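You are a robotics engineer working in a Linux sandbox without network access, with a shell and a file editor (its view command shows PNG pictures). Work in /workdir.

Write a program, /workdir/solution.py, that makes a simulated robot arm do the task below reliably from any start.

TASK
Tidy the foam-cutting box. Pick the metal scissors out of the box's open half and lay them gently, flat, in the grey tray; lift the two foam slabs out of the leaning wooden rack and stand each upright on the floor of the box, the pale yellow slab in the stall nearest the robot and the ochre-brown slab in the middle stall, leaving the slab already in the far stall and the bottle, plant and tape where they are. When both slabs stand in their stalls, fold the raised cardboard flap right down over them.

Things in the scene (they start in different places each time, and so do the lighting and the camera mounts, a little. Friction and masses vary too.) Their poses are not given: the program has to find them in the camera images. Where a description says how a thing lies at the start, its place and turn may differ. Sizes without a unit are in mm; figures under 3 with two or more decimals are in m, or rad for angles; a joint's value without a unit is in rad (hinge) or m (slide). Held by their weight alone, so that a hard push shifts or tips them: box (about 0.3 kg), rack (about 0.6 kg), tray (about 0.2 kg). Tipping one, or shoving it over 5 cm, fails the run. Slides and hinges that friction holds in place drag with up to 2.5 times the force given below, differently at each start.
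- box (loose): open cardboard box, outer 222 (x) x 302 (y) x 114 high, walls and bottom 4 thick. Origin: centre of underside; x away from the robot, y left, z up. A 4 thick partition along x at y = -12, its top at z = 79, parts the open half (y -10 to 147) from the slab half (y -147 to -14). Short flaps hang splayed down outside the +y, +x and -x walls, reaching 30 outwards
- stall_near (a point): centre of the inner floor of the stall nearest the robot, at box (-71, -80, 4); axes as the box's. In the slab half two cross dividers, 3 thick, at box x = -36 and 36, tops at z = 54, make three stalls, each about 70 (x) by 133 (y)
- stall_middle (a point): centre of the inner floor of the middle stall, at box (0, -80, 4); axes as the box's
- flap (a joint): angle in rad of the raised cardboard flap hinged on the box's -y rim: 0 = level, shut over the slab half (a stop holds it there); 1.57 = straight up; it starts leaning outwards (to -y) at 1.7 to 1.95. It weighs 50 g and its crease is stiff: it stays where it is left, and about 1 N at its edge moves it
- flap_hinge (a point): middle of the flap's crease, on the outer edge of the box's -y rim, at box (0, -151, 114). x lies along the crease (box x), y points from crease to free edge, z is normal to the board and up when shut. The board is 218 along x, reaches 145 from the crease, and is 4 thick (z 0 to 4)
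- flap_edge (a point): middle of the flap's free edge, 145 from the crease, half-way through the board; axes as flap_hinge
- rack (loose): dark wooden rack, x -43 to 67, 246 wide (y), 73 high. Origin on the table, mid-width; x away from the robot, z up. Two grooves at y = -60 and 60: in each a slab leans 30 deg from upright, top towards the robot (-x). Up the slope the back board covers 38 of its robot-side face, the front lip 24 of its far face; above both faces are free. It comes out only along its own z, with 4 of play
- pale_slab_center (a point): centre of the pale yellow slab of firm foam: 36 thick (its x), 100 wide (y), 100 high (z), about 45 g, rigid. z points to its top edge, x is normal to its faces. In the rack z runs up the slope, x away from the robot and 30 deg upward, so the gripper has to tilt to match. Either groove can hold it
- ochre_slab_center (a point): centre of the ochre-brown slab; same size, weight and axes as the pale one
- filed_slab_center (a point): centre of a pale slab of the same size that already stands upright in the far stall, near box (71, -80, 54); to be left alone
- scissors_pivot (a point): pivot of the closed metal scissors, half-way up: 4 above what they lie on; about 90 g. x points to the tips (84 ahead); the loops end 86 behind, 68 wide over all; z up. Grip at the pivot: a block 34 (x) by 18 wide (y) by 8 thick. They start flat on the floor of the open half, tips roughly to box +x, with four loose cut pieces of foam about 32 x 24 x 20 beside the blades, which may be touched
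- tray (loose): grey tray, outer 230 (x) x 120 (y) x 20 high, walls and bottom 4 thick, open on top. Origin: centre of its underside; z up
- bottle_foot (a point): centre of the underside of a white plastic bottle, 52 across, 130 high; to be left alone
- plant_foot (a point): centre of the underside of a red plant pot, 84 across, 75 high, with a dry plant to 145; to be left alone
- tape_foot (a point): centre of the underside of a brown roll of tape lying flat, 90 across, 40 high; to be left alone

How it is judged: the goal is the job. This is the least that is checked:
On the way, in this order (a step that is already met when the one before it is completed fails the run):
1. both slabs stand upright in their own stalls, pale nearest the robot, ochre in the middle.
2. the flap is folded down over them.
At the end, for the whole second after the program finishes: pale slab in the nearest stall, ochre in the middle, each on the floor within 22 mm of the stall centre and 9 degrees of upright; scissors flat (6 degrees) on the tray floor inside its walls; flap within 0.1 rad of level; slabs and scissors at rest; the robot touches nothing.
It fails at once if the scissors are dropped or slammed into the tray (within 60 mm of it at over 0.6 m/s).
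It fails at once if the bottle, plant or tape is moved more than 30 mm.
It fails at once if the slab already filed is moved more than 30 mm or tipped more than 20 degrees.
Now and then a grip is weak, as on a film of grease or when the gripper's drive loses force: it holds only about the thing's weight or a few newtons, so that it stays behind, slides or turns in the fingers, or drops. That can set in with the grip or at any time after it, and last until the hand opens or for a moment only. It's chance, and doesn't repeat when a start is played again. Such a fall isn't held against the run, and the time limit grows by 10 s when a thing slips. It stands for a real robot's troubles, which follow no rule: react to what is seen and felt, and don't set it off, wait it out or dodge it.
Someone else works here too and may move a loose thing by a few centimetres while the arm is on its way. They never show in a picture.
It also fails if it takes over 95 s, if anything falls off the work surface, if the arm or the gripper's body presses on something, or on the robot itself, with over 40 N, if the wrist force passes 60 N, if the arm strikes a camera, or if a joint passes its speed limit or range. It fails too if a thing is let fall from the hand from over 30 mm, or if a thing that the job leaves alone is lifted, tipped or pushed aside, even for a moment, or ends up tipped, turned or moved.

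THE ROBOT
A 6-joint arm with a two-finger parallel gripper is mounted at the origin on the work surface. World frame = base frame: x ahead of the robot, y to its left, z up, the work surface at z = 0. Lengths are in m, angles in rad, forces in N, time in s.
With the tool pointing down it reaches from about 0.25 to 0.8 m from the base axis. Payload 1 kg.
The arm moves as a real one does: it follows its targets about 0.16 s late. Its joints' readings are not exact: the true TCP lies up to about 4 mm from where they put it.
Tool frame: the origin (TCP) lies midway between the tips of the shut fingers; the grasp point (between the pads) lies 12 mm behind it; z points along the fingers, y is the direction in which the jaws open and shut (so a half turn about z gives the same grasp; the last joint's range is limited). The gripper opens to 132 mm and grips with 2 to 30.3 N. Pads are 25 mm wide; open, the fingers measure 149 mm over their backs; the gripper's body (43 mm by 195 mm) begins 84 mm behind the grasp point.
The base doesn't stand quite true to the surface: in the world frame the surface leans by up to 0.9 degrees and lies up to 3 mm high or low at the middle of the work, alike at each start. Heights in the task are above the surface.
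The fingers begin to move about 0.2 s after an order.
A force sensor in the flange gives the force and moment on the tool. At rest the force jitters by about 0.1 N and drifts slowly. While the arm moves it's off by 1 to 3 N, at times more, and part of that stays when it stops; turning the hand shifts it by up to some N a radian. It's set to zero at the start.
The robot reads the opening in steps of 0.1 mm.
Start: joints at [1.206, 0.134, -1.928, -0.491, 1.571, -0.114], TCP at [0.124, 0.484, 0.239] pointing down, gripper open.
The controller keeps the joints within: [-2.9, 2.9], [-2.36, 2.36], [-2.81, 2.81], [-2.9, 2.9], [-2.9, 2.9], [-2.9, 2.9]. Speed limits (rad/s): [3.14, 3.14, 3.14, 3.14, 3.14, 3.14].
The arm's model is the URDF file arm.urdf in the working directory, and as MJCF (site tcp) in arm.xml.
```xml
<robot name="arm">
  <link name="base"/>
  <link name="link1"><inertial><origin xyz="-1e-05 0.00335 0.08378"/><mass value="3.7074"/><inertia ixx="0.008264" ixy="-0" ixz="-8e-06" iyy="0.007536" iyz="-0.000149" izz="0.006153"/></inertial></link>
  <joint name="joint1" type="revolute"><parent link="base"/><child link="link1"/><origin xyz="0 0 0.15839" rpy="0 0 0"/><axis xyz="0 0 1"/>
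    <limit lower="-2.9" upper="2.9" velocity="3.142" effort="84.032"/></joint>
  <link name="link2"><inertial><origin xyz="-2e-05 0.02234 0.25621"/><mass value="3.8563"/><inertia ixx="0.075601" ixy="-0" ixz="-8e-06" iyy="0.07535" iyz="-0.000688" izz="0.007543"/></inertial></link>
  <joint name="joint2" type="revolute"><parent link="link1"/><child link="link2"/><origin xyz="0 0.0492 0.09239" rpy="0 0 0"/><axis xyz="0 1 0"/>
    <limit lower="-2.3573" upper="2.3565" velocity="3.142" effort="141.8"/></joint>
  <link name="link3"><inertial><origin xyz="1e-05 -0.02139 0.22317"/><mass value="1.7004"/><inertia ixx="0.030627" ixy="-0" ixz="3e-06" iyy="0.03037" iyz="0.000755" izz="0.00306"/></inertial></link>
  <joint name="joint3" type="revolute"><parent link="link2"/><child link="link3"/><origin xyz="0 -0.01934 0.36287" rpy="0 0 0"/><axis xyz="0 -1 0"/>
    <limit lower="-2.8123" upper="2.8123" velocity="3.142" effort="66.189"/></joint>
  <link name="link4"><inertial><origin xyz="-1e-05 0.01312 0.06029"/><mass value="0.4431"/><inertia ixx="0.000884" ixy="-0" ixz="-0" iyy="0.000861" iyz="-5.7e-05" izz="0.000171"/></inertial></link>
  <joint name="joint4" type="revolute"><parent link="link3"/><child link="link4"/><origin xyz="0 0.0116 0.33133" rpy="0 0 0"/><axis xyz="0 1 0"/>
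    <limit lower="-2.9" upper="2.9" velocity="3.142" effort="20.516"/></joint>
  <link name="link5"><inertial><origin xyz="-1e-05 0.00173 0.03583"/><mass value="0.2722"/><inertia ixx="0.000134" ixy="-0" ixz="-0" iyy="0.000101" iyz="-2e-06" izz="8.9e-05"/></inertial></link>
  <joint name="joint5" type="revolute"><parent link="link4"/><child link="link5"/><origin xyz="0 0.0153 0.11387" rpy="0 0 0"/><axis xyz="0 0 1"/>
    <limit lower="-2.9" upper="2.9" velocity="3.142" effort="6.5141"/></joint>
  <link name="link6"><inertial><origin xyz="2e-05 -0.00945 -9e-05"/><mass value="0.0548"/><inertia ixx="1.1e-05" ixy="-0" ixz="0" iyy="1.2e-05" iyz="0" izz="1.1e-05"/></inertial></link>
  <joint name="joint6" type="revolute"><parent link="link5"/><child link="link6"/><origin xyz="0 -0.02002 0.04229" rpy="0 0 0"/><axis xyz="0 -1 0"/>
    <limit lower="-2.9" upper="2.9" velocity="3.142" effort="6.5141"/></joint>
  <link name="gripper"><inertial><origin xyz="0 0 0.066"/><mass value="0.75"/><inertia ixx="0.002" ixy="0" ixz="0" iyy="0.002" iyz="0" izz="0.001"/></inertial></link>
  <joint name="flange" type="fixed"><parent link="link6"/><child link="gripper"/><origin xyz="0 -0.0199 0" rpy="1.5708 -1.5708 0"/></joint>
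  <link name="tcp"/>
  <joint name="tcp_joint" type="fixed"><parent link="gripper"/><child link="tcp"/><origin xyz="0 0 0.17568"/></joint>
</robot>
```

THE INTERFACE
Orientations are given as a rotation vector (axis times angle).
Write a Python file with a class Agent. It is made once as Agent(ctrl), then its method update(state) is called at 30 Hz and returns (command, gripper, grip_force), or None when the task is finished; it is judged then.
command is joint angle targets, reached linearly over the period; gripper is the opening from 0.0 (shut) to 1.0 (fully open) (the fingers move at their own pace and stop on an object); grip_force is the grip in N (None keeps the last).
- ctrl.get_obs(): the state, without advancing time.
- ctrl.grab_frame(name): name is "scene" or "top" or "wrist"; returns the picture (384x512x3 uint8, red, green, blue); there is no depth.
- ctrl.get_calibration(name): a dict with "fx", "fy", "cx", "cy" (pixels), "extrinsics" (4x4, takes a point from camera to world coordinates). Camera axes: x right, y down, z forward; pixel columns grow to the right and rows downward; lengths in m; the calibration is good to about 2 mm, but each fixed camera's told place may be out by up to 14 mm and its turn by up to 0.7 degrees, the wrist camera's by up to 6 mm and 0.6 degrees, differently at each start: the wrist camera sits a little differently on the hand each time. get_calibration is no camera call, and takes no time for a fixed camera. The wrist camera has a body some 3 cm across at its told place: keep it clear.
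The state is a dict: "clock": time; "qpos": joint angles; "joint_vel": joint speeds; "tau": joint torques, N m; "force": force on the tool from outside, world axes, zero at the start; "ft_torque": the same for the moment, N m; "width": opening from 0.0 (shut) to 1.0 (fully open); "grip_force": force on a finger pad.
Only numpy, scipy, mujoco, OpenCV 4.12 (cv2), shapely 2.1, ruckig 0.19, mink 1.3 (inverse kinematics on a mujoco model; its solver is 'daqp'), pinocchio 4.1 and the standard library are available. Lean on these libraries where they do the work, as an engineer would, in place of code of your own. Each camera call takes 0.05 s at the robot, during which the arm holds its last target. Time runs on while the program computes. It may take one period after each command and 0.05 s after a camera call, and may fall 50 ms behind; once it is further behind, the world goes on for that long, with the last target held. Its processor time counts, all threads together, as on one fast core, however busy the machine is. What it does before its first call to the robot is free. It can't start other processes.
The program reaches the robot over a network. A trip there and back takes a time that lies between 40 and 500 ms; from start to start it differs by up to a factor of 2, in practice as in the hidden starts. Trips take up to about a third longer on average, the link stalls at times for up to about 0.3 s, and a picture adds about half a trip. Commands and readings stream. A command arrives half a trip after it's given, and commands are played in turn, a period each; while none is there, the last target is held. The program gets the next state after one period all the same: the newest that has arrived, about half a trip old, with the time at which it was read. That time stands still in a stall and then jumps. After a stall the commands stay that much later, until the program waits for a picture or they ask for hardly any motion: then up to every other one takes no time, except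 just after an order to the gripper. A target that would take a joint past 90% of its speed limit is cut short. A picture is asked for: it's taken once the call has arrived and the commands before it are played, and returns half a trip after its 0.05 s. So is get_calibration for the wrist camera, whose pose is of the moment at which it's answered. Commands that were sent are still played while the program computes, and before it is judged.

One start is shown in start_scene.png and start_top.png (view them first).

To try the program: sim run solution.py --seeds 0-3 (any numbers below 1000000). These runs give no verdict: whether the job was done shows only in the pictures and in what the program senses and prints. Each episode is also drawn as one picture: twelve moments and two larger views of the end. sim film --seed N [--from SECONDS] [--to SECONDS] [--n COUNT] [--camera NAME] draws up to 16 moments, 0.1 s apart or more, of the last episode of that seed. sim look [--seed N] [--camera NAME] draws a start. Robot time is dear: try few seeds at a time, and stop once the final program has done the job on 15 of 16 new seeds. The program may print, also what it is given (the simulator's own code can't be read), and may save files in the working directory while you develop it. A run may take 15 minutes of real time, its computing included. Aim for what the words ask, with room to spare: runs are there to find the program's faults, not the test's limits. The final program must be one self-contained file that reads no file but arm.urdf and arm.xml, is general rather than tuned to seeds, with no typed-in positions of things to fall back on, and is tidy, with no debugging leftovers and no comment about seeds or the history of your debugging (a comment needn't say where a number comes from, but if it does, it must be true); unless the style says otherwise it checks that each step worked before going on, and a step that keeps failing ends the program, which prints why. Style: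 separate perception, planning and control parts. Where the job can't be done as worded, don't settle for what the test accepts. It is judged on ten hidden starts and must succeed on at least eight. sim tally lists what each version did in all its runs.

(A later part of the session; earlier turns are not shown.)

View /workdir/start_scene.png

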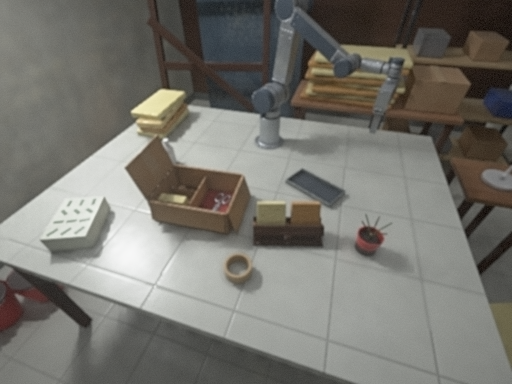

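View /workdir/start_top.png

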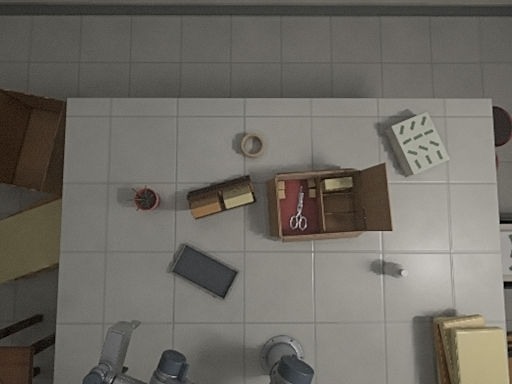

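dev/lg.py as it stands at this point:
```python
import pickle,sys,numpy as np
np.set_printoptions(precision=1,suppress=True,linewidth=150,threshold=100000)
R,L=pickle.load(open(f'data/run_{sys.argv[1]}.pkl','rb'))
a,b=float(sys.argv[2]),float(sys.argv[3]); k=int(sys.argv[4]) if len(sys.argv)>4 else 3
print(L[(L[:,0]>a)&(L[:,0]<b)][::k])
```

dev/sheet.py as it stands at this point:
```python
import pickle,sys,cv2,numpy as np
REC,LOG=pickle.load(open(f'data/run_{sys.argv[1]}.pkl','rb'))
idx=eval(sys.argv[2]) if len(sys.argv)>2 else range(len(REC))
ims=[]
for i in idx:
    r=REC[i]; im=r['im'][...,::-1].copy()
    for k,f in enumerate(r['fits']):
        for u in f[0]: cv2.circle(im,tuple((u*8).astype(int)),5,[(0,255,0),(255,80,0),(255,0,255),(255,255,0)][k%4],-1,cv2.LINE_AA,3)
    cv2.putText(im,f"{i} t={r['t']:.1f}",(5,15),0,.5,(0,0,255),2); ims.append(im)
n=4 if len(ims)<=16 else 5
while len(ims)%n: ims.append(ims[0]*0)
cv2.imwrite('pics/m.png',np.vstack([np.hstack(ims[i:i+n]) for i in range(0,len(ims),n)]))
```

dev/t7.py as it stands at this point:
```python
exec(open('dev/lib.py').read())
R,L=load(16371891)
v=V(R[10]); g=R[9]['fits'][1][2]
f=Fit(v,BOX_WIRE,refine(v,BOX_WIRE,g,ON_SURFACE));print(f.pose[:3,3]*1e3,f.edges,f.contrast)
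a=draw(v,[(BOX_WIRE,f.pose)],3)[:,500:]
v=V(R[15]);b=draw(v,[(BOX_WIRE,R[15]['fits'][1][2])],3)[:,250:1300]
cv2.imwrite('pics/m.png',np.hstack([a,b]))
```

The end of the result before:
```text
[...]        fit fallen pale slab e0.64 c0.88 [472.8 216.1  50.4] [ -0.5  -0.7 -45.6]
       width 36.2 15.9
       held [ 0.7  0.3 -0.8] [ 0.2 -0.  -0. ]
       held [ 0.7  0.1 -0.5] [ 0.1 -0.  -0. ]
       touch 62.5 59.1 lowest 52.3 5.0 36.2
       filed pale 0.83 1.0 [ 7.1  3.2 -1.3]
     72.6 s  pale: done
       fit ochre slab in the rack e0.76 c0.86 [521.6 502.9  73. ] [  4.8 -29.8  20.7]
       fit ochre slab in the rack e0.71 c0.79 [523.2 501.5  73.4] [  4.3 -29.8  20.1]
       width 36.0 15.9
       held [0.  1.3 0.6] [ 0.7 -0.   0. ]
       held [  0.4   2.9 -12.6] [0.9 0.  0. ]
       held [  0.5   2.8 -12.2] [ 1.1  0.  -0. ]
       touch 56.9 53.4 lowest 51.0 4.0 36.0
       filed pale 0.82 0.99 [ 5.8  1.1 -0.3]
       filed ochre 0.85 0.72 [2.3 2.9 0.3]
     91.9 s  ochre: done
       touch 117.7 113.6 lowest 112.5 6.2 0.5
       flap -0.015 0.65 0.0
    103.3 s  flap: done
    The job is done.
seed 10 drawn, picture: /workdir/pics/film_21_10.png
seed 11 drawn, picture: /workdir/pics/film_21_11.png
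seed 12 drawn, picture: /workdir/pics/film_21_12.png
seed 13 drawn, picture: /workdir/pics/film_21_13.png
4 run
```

```bash
cd /workdir; python dev/lg.py 10716244 34 39 4; sim film --seed 13 --from 27 --to 57 --n 16 --camera scene; python dev/sheet.py 10716244 'range(9,21)'; grep -A40 "seed 11: ran" data/log2.txt | grep "fit box" | tail -1; grep -A60 "seed 11: ran" data/log2.txt | grep "fit tray"
```

View /workdir/pics/m.png

View /workdir/pics/film_21_11.png

```text
[[ 34.  127.9   0.    0.6   0.8   0.4 421.9 307.9 232.1]
 [ 34.2 127.9   0.    2.6   0.7   0.4 421.3 307.6 187.6]
 [ 34.3 127.9   0.   -0.7  -0.6  -0.3 420.2 307.  153.8]
 [ 34.4 127.9   0.    0.1   1.1  -0.2 419.8 306.8 140.5]
 [ 34.6 127.9   0.    0.5   1.   -0.2 419.5 307.8 139.5]
 [ 34.7 127.9   0.    0.    1.2  -0.2 418.5 308.5 139.2]
 [ 35.1 127.9   0.    0.7   1.3  -0.6 417.2 308.8 137.6]
 [ 35.2 127.9   0.    0.1   1.3  -0.  417.5 309.1 137.4]
 [ 35.4 127.9   0.   -0.    0.4   1.1 419.8 311.5 131.8]
 [ 35.5 127.9   0.    0.2   0.9   0.6 422.1 314.5 111.8]
 [ 35.6 127.9   0.   -0.    0.7  -0.2 424.5 317.7  87.9]
 [ 35.8 127.9   0.   -0.3   0.7  -0.3 426.1 319.2  81. ]
 [ 35.9 127.9   0.   -0.2   0.6  -0.3 428.5 320.4  83.3]
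 [ 36.2 127.9   0.    0.3   0.5  -0.7 429.6 320.7  83.9]
 [ 36.3 127.9   0.    0.3   0.7  -0.5 429.6 320.7  83.6]
 [ 36.5 127.9   0.    0.5   1.1  -1.2 430.1 321.3  82.4]
 [ 36.6 127.9   0.   -0.1   0.5  -0.4 430.5 322.1  81. ]
 [ 36.8 127.9   0.   -0.7   0.8  -0.2 431.  323.1  79.4]
 [ 36.9 127.9   0.   -0.5   1.   -0.8 432.3 324.1  76.7]
 [ 37.  127.9   0.   -1.5   0.8  -0.3 436.1 326.9  67.1]
 [ 37.2 127.9   0.   -0.4   0.5  -0.6 441.7 331.3  50.8]
 [ 37.3 127.9   0.   -0.1   1.4   0.3 446.4 335.1  37.2]
 [ 37.4 127.9   0.    0.2   1.   -0.9 450.1 338.1  25.8]
 [ 37.6 127.9   0.   -0.2   1.2  -0.5 451.4 339.1  23.1]
 [ 37.7 127.9   0.   -0.3   0.9  -0.3 451.7 339.4  23.4]
 [ 37.8 127.9   0.   -0.5   1.   -0.5 451.8 339.5  23.5]
 [ 38.  111.1   0.   -0.6   1.2  -0.4 451.9 339.5  23.6]
 [ 38.1 100.1  16.   -0.8   0.7   0.9 451.9 339.5  23.4]
 [ 38.2 100.1   4.1  -0.3   0.9  -0.1 452.  339.5  23.3]
 [ 38.4 100.1   2.4  -0.3   1.   -0.4 451.9 339.4  23.2]
 [ 38.5 100.1   2.4  -0.4   0.8  -1.3 451.8 339.4  23.2]
 [ 38.6  99.7   2.2  -0.1   1.3  -0.8 452.3 339.7  38.4]
 [ 38.8  38.7   0.    0.    1.2   0.5 452.9 340.   71.5]
 [ 38.9   2.7   0.    0.5  -0.1   1.6 454.6 341.  108.6]]
picture: /workdir/pics/part_2_13.png
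       fit box e0.53 c0.95 [ 574.7 -163.3   -2.5] [-0.2  0.4 -5.3]
       fit tray e0.56 c0.62 [325.8 272.   -3. ] [ 0.   0.  63.7]
       fit tray e0.69 c0.57 [326.  273.1  -6.3] [-0.1  0.1 63.4]
       fit tray e0.76 c0.63 [325.6 261.7  -5.6] [-0.2  0.5 63.7]
       fit tray e0.66 c0.49 [449.6 190.4   0.8] [-0.   0.1 63.7]
       fit tray e0.79 c0.52 [446.3 182.3   1.2] [-0.1  0.2 63.6]
       fit tray e0.81 c0.56 [448.4 186.7   1.4] [-0.1  0.2 63.6]
       fit tray e0.79 c0.56 [450.1 190.4   1.8] [-0.1  0.1 63.6]
```

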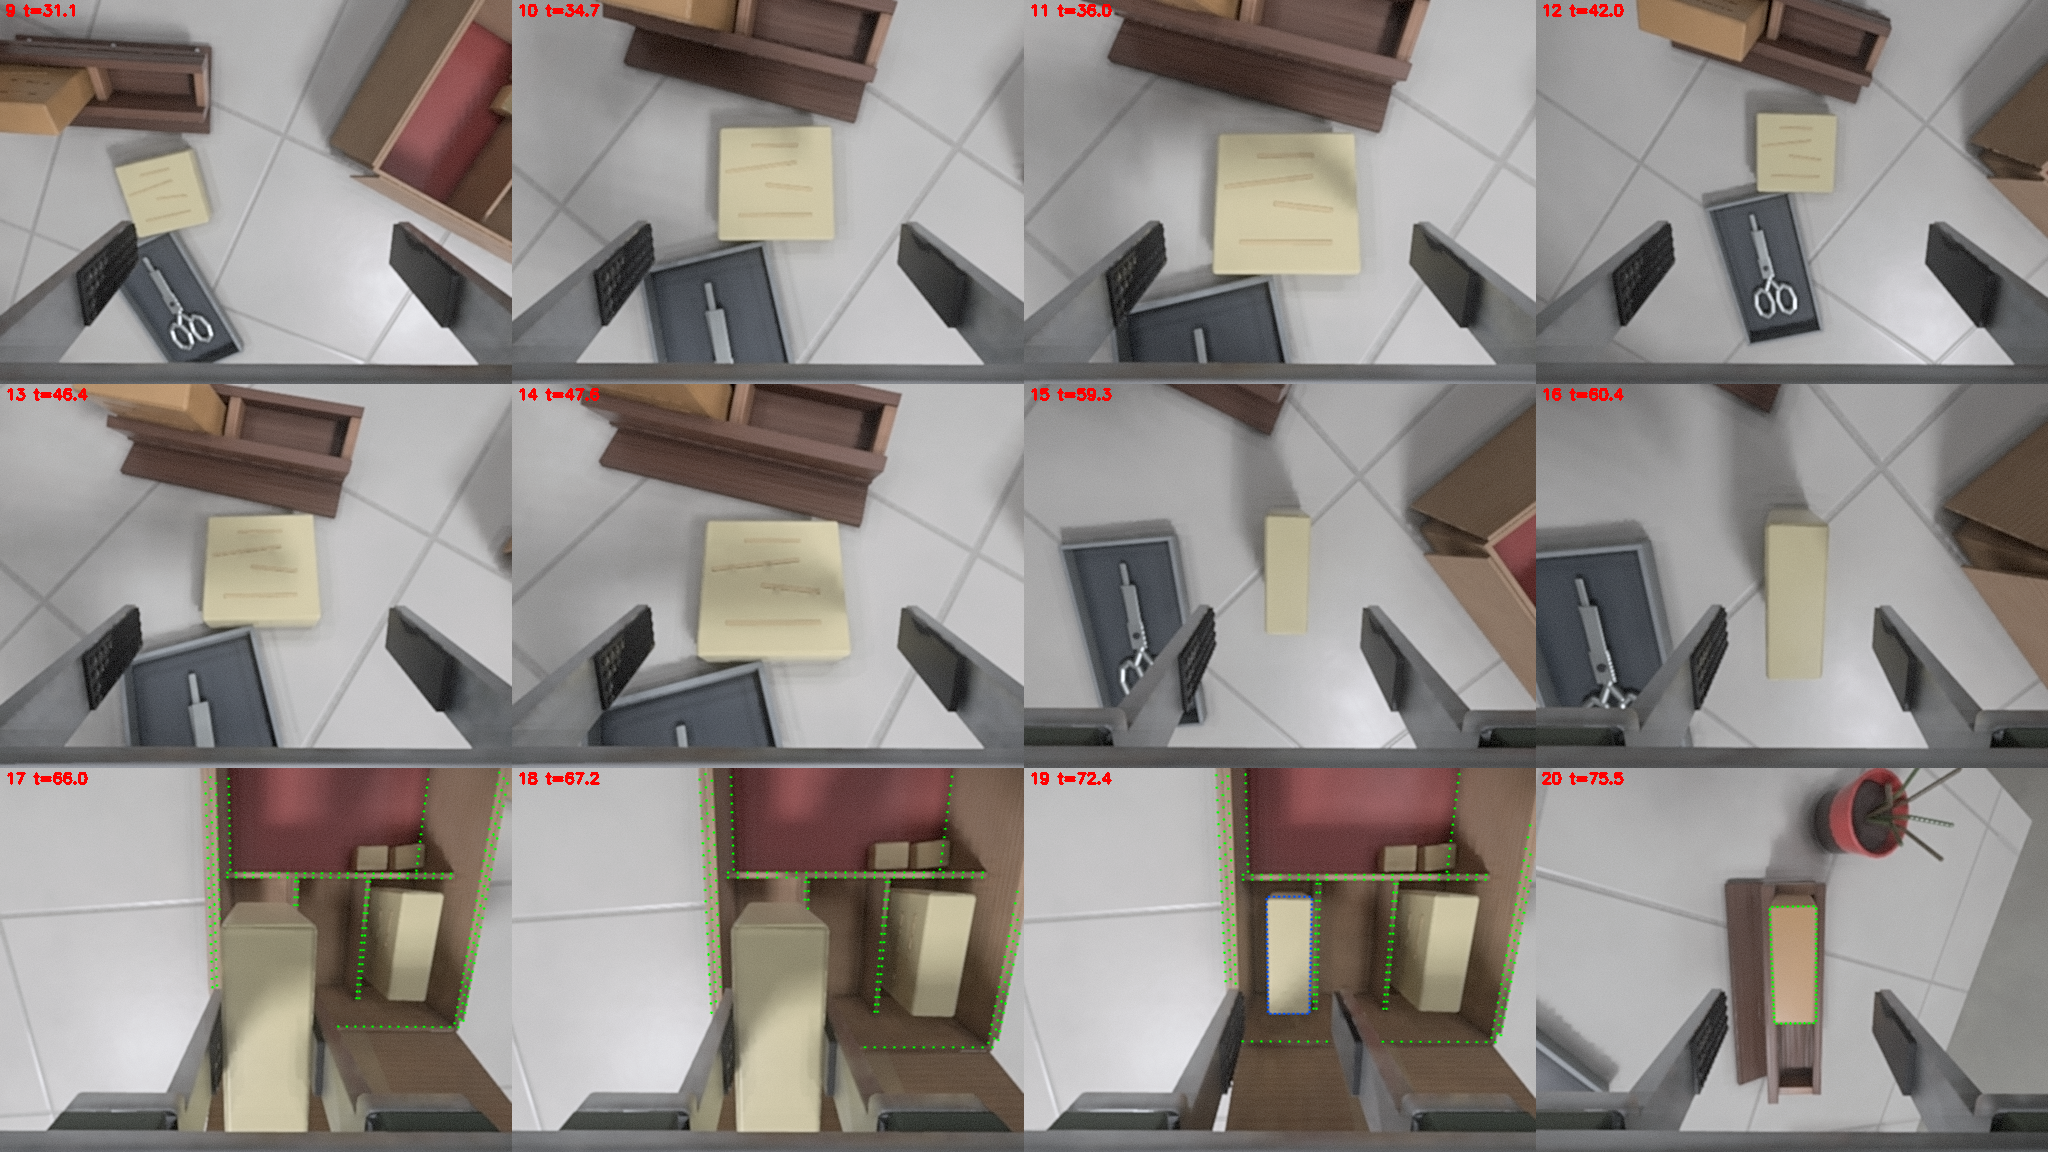

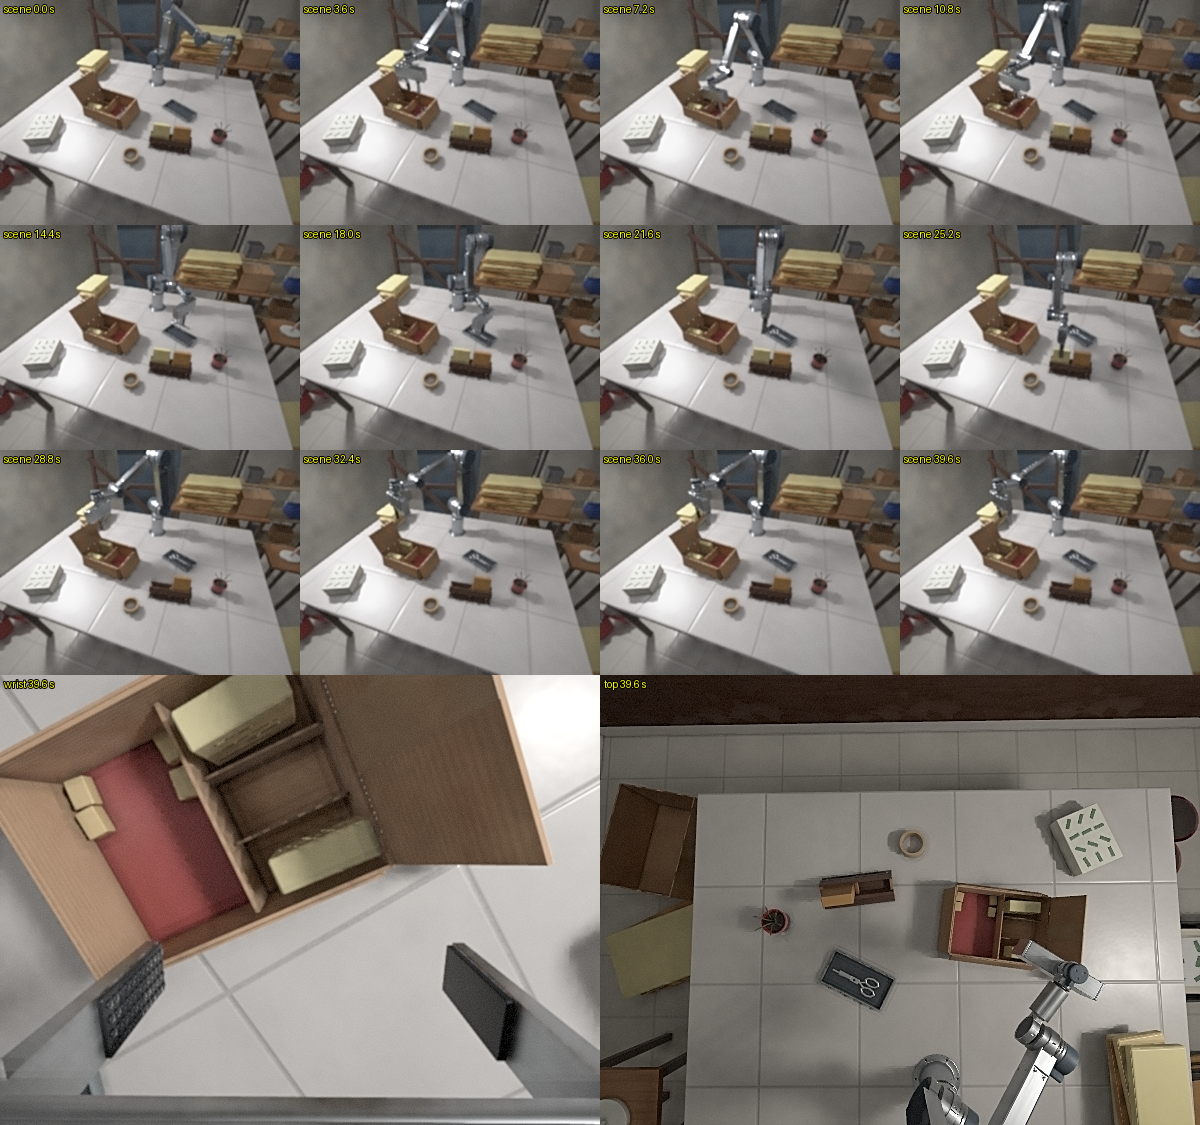

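```bash
cd /workdir; cat > dev/t10.py <<'E'
exec(open('dev/lib.py').read())
def rect(v,p,sx):
    gy,gz=np.meshgrid(np.arange(-55,55,.25),np.arange(55,-55,-.25))
    im=v.sample(v.rgb,v.project(apply(p,np.dstack([gy*0+18*sx,gy,gz])*MM)))
    m=np.median(im); im=np.clip((im-m)*2.5+140,0,255).astype(np.uint8)[...,::-1].copy()
    for k in range(20,440,40): cv2.line(im,(k,0),(k,8),(0,255,0));cv2.line(im,(0,k),(8,k),(0,255,0))
    return im
R,L=load(10716244); o=[]
v=V(R[11]); p=refind_fallen_slab(v,'pale',shift(.4517,.3395,.018)@turn(*np.array([29.4,-86.5,28.2])*DEG)); o.append(rect(v,p,1))
v=V(R[19]); b=R[19]['fits'][0][2]; o.append(rect(v,b@shift(.071,-.08,.054),-1))
v=V(R[9]); s=shift(.5216,.5029,.078)@turn(*np.array([4.8,-29.8,20.7])*DEG); o.append(rect(v,s,1))
R,L=load(16371891); v=V(R[16]); b=R[16]['fits'][0][2]; o.append(rect(v,b@shift(-.071,-.08,.054),1))
v=V(R[11]); b=R[11]['fits'][0][2]; o.append(rect(v,b@shift(.071,-.08,.054),-1))
R,L=load(10747169)
t=np.hstack([draw(V(R[i]),[(TRAY_WIRE,R[i]['fits'][0][2])],2)[:,150:883] for i in (4,5,6)]); t=cv2.resize(t,(2200,768))
cv2.imwrite('pics/m.png',np.vstack([np.hstack(o),t]))
E
python dev/t10.py
```

View /workdir/pics/m.png

```text
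   fit fallen pale slab e0.74 c1.00 [451.7 339.5  15.1] [ 29.3 -86.5  28.3]
```

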